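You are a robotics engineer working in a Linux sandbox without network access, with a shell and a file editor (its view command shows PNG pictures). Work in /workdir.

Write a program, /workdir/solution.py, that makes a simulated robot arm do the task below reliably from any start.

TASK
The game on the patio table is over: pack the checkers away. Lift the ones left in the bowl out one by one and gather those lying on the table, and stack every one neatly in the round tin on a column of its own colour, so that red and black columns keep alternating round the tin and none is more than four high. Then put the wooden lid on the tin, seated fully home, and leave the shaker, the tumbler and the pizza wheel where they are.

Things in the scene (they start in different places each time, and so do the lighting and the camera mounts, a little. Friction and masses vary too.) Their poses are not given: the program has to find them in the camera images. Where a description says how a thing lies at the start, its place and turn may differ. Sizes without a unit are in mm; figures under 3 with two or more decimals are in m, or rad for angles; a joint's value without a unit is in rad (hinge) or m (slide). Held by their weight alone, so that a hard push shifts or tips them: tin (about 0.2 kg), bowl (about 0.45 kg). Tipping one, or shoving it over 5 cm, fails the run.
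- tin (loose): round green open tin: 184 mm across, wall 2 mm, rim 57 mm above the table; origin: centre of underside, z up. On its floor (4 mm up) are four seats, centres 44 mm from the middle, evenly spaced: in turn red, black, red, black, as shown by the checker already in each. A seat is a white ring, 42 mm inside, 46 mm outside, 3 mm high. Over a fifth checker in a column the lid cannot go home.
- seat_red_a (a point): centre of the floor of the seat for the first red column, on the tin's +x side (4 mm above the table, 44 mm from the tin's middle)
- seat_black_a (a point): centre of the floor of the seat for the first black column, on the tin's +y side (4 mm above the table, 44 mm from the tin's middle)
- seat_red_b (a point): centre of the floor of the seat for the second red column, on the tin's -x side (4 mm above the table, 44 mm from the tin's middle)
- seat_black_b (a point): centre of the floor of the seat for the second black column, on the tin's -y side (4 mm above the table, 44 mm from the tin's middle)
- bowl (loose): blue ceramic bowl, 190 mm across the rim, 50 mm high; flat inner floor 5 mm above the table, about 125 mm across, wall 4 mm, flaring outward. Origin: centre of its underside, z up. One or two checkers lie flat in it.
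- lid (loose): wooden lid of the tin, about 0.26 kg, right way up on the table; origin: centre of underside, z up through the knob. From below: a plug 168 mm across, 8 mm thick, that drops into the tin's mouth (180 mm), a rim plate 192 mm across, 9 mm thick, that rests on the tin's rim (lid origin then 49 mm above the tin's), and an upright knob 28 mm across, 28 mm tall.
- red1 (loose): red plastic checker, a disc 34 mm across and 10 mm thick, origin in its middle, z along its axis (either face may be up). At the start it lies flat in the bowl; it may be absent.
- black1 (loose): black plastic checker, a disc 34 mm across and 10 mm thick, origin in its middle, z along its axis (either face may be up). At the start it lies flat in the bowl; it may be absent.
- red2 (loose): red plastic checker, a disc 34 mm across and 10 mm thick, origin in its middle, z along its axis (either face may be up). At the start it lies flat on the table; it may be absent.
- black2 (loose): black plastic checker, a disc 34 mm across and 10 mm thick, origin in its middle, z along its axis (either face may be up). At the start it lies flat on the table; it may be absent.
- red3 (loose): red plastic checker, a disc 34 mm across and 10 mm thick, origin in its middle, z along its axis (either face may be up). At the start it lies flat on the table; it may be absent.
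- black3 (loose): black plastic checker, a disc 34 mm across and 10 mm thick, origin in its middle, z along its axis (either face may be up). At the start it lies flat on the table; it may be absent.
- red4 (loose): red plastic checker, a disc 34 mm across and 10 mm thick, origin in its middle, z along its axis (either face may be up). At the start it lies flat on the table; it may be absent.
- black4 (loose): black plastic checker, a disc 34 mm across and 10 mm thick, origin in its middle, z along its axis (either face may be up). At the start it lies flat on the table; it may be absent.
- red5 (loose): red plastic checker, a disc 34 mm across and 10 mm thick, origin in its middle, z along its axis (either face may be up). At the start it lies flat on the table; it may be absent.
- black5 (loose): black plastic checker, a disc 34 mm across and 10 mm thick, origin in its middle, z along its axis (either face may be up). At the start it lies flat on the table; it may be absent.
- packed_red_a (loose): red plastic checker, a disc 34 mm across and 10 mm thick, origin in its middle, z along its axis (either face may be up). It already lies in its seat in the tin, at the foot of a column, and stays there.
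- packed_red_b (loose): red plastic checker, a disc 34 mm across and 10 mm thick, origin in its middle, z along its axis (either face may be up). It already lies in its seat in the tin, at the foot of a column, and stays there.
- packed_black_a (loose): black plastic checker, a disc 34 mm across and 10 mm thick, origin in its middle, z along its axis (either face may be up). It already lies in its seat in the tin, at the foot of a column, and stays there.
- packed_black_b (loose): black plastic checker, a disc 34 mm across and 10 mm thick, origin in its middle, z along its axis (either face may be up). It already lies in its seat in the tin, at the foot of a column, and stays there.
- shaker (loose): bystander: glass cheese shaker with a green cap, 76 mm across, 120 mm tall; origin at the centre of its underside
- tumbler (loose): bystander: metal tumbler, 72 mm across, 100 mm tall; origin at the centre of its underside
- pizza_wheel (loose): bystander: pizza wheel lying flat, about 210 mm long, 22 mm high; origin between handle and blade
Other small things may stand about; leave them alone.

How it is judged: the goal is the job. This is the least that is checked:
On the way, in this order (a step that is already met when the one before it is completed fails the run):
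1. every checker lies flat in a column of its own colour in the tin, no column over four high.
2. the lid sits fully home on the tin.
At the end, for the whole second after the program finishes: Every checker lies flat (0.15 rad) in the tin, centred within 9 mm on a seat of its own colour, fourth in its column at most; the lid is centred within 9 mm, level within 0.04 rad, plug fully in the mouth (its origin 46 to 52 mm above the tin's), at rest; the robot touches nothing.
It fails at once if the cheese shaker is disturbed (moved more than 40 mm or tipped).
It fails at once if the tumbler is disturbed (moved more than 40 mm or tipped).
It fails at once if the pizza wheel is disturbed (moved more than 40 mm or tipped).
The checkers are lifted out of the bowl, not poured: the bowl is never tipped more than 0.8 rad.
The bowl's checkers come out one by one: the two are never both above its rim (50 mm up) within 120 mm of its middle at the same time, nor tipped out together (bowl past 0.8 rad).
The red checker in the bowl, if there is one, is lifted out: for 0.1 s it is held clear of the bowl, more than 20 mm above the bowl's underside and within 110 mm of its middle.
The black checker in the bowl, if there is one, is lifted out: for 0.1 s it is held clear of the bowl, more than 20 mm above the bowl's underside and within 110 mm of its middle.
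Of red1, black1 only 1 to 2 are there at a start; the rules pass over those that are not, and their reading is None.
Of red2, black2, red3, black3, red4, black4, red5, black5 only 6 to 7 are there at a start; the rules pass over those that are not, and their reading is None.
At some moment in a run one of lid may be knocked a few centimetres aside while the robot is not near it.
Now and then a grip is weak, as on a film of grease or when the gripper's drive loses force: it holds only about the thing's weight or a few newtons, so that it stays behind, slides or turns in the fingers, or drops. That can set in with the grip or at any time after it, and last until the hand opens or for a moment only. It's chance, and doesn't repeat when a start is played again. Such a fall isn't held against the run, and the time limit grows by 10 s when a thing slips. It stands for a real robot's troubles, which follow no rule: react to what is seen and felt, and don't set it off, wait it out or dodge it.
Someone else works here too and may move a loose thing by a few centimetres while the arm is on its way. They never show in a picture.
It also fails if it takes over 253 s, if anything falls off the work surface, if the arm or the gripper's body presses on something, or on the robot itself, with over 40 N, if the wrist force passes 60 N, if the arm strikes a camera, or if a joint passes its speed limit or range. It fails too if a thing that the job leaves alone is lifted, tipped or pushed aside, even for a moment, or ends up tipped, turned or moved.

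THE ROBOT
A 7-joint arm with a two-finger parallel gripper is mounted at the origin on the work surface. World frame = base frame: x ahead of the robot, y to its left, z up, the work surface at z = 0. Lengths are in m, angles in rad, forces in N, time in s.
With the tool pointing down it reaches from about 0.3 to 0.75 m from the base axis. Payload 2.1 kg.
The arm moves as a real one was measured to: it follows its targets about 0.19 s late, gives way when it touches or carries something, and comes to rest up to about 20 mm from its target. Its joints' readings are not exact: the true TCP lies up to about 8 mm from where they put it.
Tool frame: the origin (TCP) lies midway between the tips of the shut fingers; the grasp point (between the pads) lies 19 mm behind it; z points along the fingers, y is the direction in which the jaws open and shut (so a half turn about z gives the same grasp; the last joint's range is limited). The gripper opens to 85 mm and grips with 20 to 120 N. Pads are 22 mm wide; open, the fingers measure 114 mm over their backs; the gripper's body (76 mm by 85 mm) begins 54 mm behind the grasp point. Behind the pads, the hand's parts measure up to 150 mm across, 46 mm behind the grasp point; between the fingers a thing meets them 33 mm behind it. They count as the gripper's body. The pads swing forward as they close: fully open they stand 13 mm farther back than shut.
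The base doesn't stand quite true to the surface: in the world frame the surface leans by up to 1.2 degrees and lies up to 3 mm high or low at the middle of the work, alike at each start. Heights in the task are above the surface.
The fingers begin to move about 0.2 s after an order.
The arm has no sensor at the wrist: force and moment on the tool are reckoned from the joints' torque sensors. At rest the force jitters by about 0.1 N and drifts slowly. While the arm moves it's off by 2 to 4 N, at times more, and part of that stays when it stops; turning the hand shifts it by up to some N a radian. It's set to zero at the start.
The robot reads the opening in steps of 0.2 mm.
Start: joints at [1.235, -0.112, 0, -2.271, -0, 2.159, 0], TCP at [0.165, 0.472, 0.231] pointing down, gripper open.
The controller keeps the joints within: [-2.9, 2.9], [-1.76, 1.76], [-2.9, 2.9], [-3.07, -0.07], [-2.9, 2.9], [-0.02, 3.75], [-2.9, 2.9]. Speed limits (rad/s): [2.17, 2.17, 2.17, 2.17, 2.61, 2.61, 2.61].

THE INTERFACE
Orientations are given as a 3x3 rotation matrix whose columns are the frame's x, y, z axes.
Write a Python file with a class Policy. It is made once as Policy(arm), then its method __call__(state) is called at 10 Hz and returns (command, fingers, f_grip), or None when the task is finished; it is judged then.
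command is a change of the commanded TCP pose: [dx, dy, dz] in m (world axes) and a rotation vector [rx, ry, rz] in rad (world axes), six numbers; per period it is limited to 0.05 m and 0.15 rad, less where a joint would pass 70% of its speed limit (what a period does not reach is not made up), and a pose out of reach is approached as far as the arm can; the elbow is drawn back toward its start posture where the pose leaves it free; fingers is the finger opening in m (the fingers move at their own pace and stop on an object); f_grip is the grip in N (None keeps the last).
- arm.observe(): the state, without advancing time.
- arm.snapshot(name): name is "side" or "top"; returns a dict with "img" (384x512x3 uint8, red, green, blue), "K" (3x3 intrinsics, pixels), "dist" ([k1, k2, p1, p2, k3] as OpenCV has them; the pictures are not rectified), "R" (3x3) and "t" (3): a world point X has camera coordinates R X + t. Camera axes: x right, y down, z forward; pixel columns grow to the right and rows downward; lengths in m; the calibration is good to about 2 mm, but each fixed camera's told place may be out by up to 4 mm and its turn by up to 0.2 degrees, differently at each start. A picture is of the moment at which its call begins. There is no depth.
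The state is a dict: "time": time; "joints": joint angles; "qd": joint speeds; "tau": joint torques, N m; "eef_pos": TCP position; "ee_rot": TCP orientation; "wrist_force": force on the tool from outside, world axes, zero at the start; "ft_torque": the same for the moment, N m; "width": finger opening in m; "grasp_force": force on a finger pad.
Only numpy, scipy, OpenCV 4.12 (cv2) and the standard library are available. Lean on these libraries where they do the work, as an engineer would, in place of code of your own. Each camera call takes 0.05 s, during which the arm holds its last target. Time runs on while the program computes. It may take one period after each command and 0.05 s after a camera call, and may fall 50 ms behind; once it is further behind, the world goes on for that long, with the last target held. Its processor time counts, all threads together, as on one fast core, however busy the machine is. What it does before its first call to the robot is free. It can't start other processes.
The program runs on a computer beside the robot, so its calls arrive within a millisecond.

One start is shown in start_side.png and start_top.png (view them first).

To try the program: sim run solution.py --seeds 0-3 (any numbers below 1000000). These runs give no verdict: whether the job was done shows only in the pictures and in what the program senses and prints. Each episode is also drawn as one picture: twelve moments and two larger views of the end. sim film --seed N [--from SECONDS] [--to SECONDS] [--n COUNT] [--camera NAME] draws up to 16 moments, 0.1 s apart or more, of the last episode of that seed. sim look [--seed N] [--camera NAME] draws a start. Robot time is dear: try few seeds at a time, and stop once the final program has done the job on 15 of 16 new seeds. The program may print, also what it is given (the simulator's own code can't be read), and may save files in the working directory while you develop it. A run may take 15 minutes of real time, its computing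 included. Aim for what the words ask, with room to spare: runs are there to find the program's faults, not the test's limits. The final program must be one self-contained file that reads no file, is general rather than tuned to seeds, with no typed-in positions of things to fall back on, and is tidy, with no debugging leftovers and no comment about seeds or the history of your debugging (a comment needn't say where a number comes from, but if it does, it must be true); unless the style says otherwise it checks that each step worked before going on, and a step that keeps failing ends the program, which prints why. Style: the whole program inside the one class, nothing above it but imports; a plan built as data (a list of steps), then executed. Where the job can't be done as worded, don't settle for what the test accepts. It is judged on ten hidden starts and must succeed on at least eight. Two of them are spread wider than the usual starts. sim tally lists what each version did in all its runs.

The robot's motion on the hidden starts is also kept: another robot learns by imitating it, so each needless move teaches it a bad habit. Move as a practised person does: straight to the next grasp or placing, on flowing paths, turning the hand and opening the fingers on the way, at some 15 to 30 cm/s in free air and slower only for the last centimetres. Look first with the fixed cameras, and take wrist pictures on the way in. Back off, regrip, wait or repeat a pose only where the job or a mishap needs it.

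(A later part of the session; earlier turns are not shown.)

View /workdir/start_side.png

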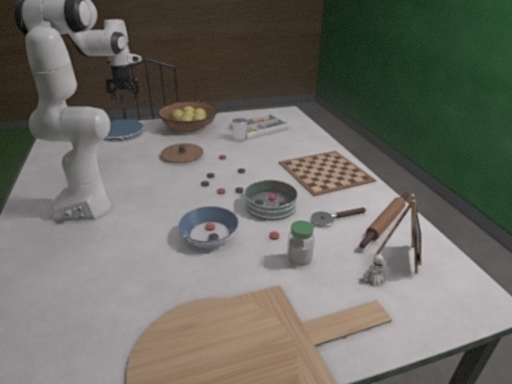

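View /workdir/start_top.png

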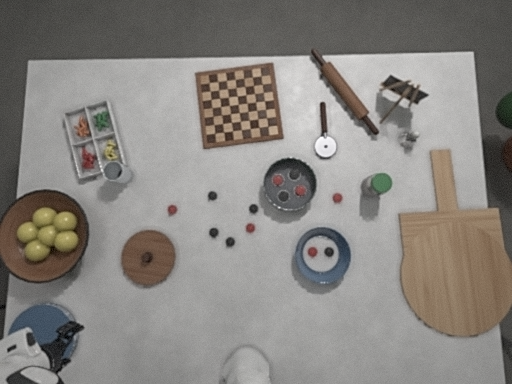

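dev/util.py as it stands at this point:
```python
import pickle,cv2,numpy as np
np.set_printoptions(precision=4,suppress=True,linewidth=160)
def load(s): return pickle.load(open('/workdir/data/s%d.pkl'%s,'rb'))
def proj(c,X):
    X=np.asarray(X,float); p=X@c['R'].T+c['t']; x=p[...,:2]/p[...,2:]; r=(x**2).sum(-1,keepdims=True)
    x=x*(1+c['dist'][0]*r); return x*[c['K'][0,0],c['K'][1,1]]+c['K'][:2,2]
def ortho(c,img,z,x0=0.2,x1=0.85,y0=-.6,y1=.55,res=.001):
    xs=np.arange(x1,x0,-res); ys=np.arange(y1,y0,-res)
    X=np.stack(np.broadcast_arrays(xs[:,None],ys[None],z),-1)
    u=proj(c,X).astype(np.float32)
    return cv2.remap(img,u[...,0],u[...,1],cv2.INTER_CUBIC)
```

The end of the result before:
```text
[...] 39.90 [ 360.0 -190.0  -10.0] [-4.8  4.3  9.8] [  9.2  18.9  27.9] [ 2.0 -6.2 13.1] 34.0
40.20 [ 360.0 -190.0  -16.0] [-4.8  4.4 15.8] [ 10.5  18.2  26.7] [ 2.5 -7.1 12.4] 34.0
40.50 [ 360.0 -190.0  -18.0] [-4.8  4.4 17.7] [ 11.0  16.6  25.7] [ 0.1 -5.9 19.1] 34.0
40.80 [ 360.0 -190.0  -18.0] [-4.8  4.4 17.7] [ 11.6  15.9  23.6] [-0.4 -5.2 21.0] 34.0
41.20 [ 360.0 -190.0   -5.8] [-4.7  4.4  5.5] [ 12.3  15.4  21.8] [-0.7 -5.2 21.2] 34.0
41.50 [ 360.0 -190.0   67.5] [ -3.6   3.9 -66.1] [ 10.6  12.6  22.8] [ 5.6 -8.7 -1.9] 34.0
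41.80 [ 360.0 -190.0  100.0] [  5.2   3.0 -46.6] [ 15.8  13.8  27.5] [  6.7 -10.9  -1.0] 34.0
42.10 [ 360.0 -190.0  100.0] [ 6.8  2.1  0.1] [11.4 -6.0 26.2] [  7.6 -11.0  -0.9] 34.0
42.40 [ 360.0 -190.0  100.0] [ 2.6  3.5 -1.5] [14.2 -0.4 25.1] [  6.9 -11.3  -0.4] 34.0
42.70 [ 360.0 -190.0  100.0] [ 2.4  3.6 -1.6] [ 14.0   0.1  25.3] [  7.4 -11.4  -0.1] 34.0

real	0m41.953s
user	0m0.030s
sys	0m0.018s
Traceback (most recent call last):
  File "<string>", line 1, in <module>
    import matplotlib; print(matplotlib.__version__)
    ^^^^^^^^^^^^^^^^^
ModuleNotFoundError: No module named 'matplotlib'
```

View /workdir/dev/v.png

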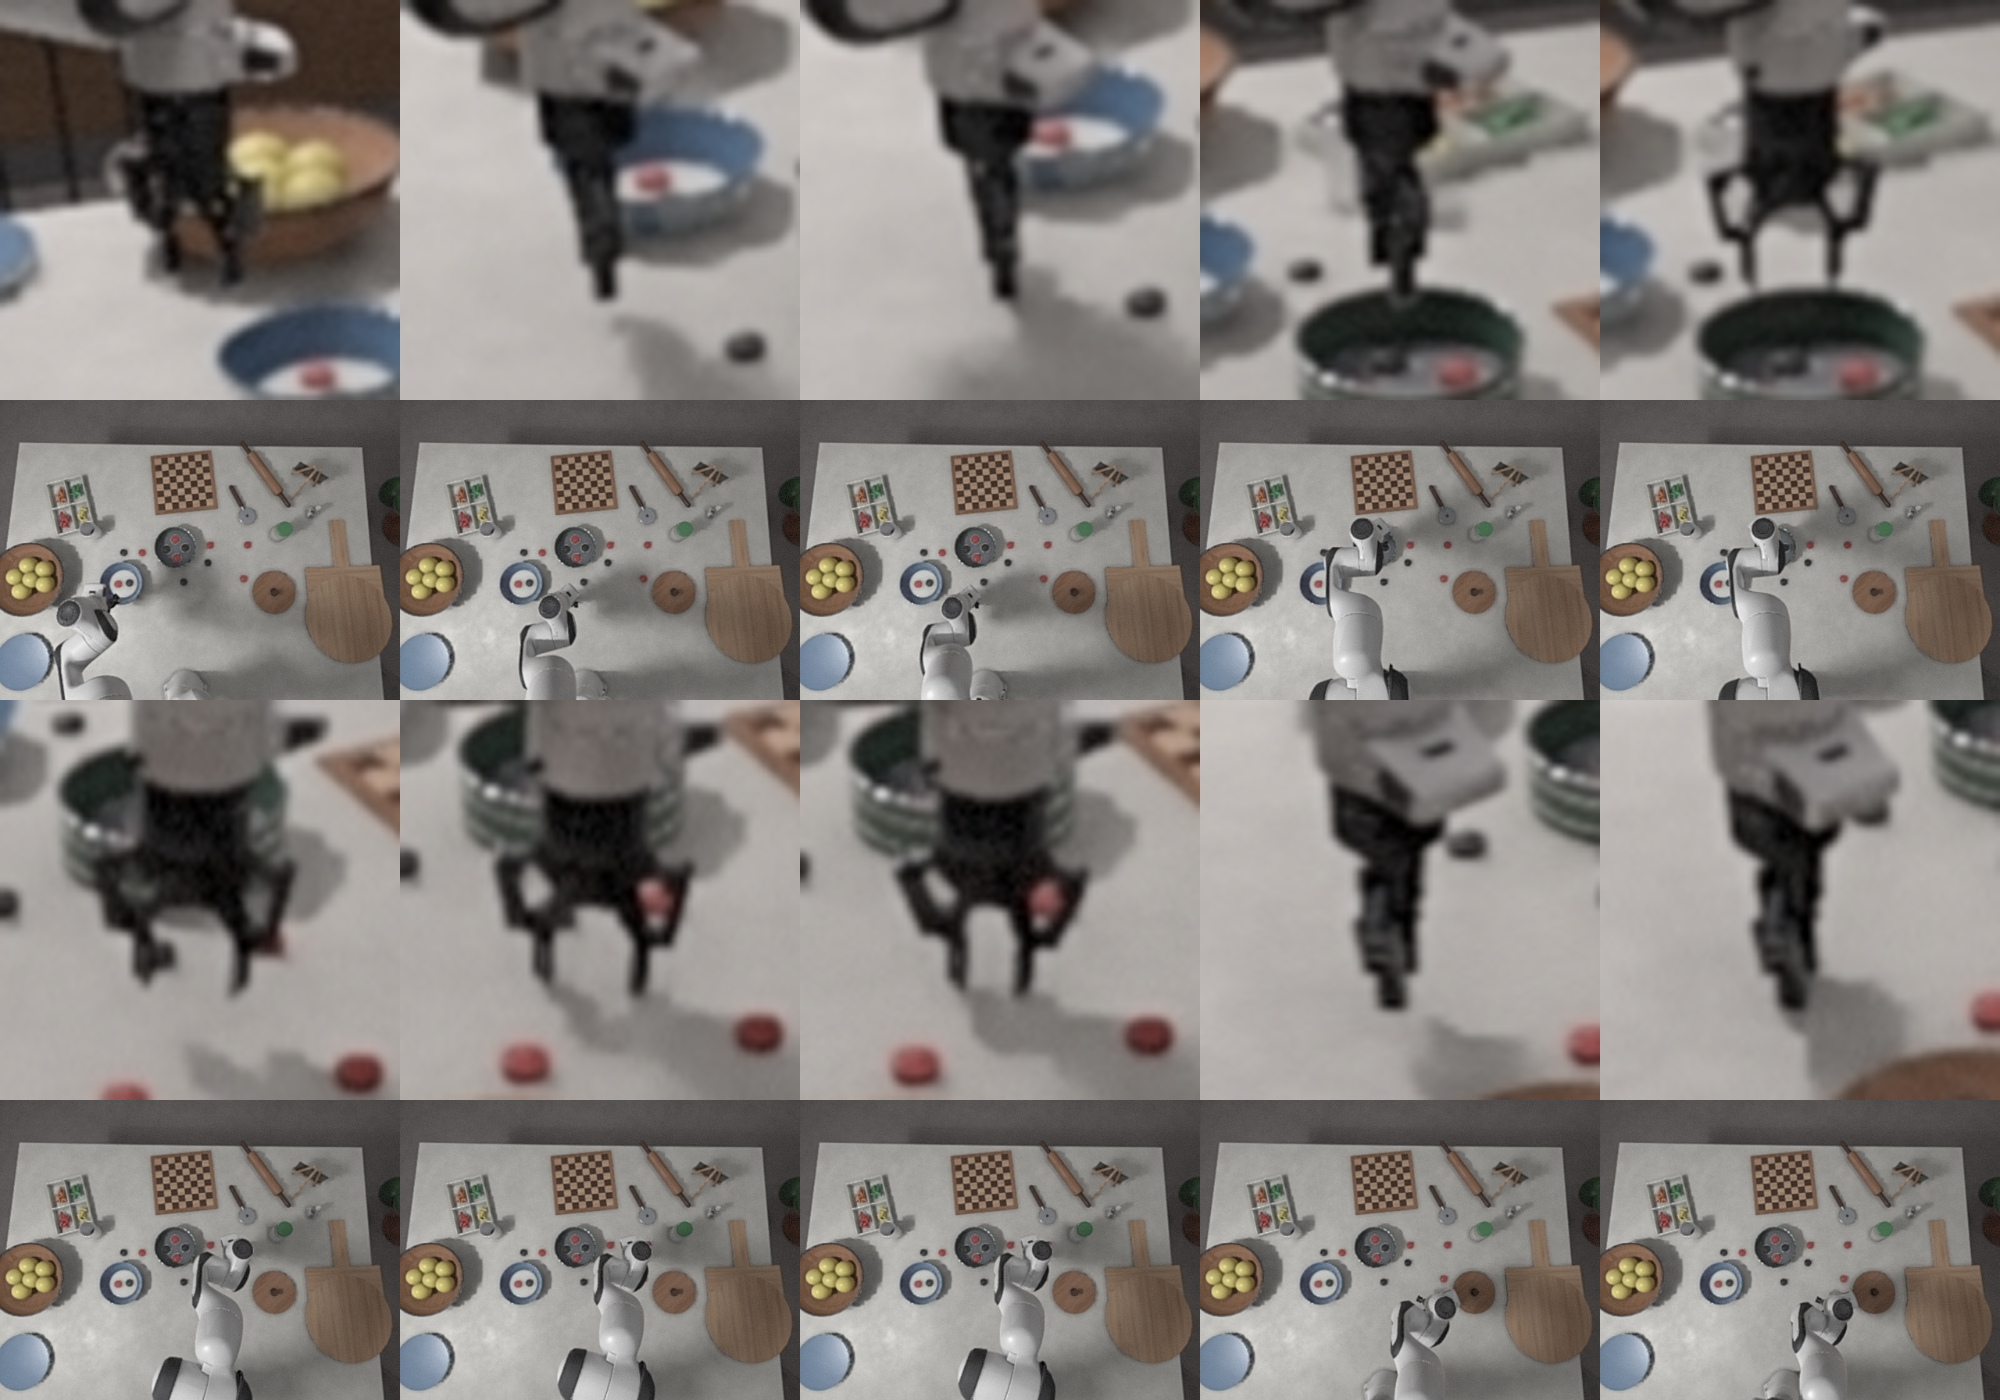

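```bash
cd /workdir/dev; cat >> util.py <<'E'
DH=[(0,.333,0),(0,0,-1),(0,.316,1),(.0825,0,1),(-.0825,.384,-1),(0,0,1),(.088,0,1)]
def fk(q):
    T=np.eye(4);o=[]
    for (a,d,k),t in zip(DH,q):
        ca,sa=(1,0) if k==0 else (0,k); c,s=np.cos(t),np.sin(t)
        T=T@np.array([[c,-s,0,a],[s*ca,c*ca,-sa,-sa*d],[s*sa,c*sa,ca,ca*d],[0,0,0,1]]);o.append(T)
    return o
E
python3 - <<'E'
from util import *
L,P=pickle.load(open('../data/exp1.pkl','rb'))
for l in L[::90]:
    T=fk(l['joints'])[-1]; print(T[:3,:3].T@(l['eef_pos']-T[:3,3]),(T[:3,:3].T@l['ee_rot']).ravel(),l['joints'])
x=np.array([l['eef_pos'] for l in L]);u=np.array([l['cp'] for l in L])
dx=np.diff(x,axis=0);du=np.diff(u,axis=0,prepend=u[:1])
for na,nb in((1,2),(1,3),(2,2),(2,3),(0,7)):
  A=[];b=[]
  for k in range(7,len(dx)):
    for j in range(3):
        if abs(dx[k,j])>.002: A.append([dx[k-1-i,j] for i in range(na)]+[du[k-i,j] for i in range(nb)]);b.append(dx[k,j])
  c=np.linalg.lstsq(A,b)[0];print(c,np.std(A@c-b))
for l in L[70:80]+L[186:208]+L[383:396]: print(round(l['time'],2),l['eef_pos'][2].round(4),l['cp'][2].round(4),l['wrist_force'],l['width'],l['grasp_force'])
o=[]
for st,t,s in P:
    Z=6
    c=proj(t,st['eef_pos']-st['ee_rot'][:,2]*.35); a=cv2.resize(cv2.getRectSubPix(t['img'],(65,65),tuple(c)),None,fx=Z,fy=Z,interpolation=cv2.INTER_CUBIC)
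    for h in(.3,.35,.4):
        u=(proj(t,st['eef_pos']-st['ee_rot'][:,2]*h)-c+32.5)*Z; cv2.circle(a,tuple(u.astype(int)),2,(255,0,0),-1)
    o.append(a)
o.append(o[0]*0)
r=[]
for i,ax in ((4,1),(6,1),(7,1),(8,0),(1,0)):
    st,t,s=P[i]; ys=(np.arange(390)-195)*.0005; zs=(np.arange(440)-400)*.0005
    X=st['eef_pos']+ys[None,:,None]*st['ee_rot'][:,ax]+zs[:,None,None]*st['ee_rot'][:,2]
    u=proj(s,X).astype('f');a=cv2.remap(s['img'],u[...,0],u[...,1],cv2.INTER_CUBIC)
    a[::40,::3]=(0,255,0);a[::3,35::40]=(0,255,0);r.append(a)
cv2.imwrite('v.png',np.vstack([np.hstack(o[:5]),np.hstack(o[5:10]),np.hstack(r)])[...,::-1])
E
```

View /workdir/dev/v.png

```text
[-0.     -0.      0.2804] [ 1.  0.  0. -0.  1. -0.  0.  0.  1.] [ 1.235  -0.108   0.     -2.2742 -0.      2.1586  0.    ]
[-0.     -0.      0.2804] [ 1.  0. -0. -0.  1. -0.  0.  0.  1.] [ 0.3487  0.0339 -0.0655 -2.7823  0.0153  2.7887  0.2616]
[ 0.     -0.      0.2804] [ 1. -0.  0.  0.  1. -0. -0.  0.  1.] [-0.2762  0.4577 -0.0506 -2.1133  0.0318  2.5472 -1.4379]
[ 0.     -0.      0.2804] [ 1. -0.  0.  0.  1. -0. -0.  0.  1.] [-0.3138  0.4273 -0.0119 -2.081   0.0213  2.4909 -1.438 ]
[ 0.     -0.      0.2804] [ 1. -0.  0. -0.  1. -0. -0.  0.  1.] [-0.2654  0.131  -0.2002 -2.6425  0.0454  2.7359 -0.2378]
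[ 0.5619 -0.1365  0.5932] 0.0012859749160325494
[0.4938 0.0651 0.1597 0.3048] 0.0012771445320231866
[ 1.223  -0.5294 -0.0523  0.3404] 0.0006114233113839887
[ 1.203  -0.5275 -0.0006  0.2296  0.0785] 0.0006099314491891088
[ 0.4564 -0.2654  0.3747 -0.5806  2.0851 -1.0555 -0.0407] 0.0013345030705546243
7.2 0.0017 -0.008 [ 6.8673 -5.9288  0.2148] 0.055062 0.0
7.3 -0.0003 -0.01 [ 7.3812 -7.527  -0.4248] 0.055062 0.0
7.4 -0.0023 -0.012 [ 7.2771 -7.7144 -0.0743] 0.055062 0.0
7.5 -0.0042 -0.014 [ 8.0089 -7.3652 -0.043 ] 0.055062 0.0
7.6 -0.0055 -0.016 [ 3.0845 -9.0855  9.9455] 0.055062 4.777906875824556
7.7 -0.0055 -0.018 [ 3.5907 -7.95    9.581 ] 0.055062 5.1186165399849415
7.8 -0.0055 -0.02 [ 3.7825 -7.8621  9.6388] 0.055062 5.02128170337528
7.9 -0.0055 -0.022 [ 3.8173 -8.0067 10.9519] 0.055062 5.66554150544107
8.0 -0.0055 -0.022 [ 2.8017 -8.3871 13.3056] 0.055062 6.808559261262417
8.1 -0.0056 -0.022 [ 2.2303 -8.4129 15.3343] 0.055062 7.8322473261505365
19.2 0.0077 -0.0 [0.8561 0.635  0.355 ] 0.055062 0.0
19.3 0.0057 -0.002 [ 0.6006  0.4978 -0.0811] 0.055062 0.0
19.4 0.0037 -0.004 [ 0.137  -0.4428 -0.417 ] 0.055062 0.0
19.5 0.0017 -0.006 [1.0681 0.3745 0.212 ] 0.055062 0.0
19.6 -0.0002 -0.008 [1.8733 1.1766 0.7319] 0.055062 0.0
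19.7 -0.002 -0.008 [-2.9578  1.8409 12.5465] 0.055062 6.183100019115955
19.8 -0.0019 -0.008 [-1.2088  1.5478  6.0784] 0.055062 2.3757782639586367
19.9 -0.0019 -0.008 [-1.3048  1.5383  6.0594] 0.055062 2.388375789450947
20.0 -0.0019 -0.008 [-1.3129  1.5894  6.3328] 0.055062 2.3765610944246873
20.1 -0.002 -0.008 [-1.3674  1.6816  6.4322] 0.055062 2.38101466326043
20.2 -0.002 -0.008 [-1.2658  1.6656  6.5291] 0.055062 2.4276893225032836
20.3 -0.002 -0.008 [-1.4093  1.5974  6.7012] 0.055062 2.515004047891125
20.5 -0.002 -0.008 [-1.2433  1.4413  6.7736] 0.055062 2.644062575418502
20.6 -0.002 -0.008 [-1.262   1.4468  6.8779] 0.055062 2.6730896753724664
20.7 -0.0002 -0.008 [ 2.7148 -0.5427  2.1925] 0.041724000000000004 1.426479323199601
20.8 0.0005 -0.008 [0.466  0.2734 6.0248] 0.034029000000000004 2.978610640784609
20.9 0.0005 -0.008 [-0.3687  0.2544  5.6545] 0.034029000000000004 2.6460379145282786
21.0 0.0005 -0.008 [-0.4156  0.3733  5.4736] 0.034029000000000004 2.3894381578065804
21.1 0.0005 -0.008 [-0.4579  0.3744  5.4174] 0.034029000000000004 2.3181183656924986
21.2 0.0005 -0.008 [-0.5243  0.3897  5.7124] 0.034029000000000004 2.44047406129539
21.3 0.0005 -0.008 [-0.5993  0.5321  5.863 ] 0.034029000000000004 2.57190499745775
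21.4 0.0005 -0.0071 [-0.486   0.5413  6.1614] 0.034029000000000004 2.6157801597582875
39.2 0.0131 0.004 [ 6.2336 -9.2206 -0.1383] 0.034029000000000004 0.0
39.3 0.0111 0.002 [  6.3903 -10.5806   0.1172] 0.034029000000000004 0.0
39.4 0.0091 -0.0 [ 7.1719 -9.866   0.5538] 0.034029000000000004 0.0
39.5 0.0071 -0.002 [  6.382  -10.0941   0.2423] 0.034029000000000004 0.0
39.6 0.0052 -0.004 [ 6.7179 -9.6687  0.797 ] 0.034029000000000004 0.0
39.7 0.0032 -0.006 [ 6.772  -9.7649  1.1952] 0.034029000000000004 0.0
39.8 0.0012 -0.008 [ 6.9122 -9.9748  1.1714] 0.034029000000000004 0.0
39.9 -0.0002 -0.01 [ 1.9724 -6.234  13.0629] 0.034029000000000004 6.133728325366974
40.0 -0.0001 -0.012 [ 3.0157 -6.9868 10.4215] 0.034029000000000004 4.837683644145727
40.1 -0.0002 -0.014 [ 2.5009 -7.2948 11.6257] 0.034029000000000004 5.835707299411297
40.2 -0.0002 -0.016 [ 2.4853 -7.1247 12.4101] 0.034029000000000004 6.0719844326376915
40.3 -0.0002 -0.018 [ 1.9052 -6.9931 13.4623] 0.034029000000000004 6.624264009296894
40.4 -0.0002 -0.018 [ 1.3418 -6.6109 15.6787] 0.034029000000000004 7.674857955425978
```

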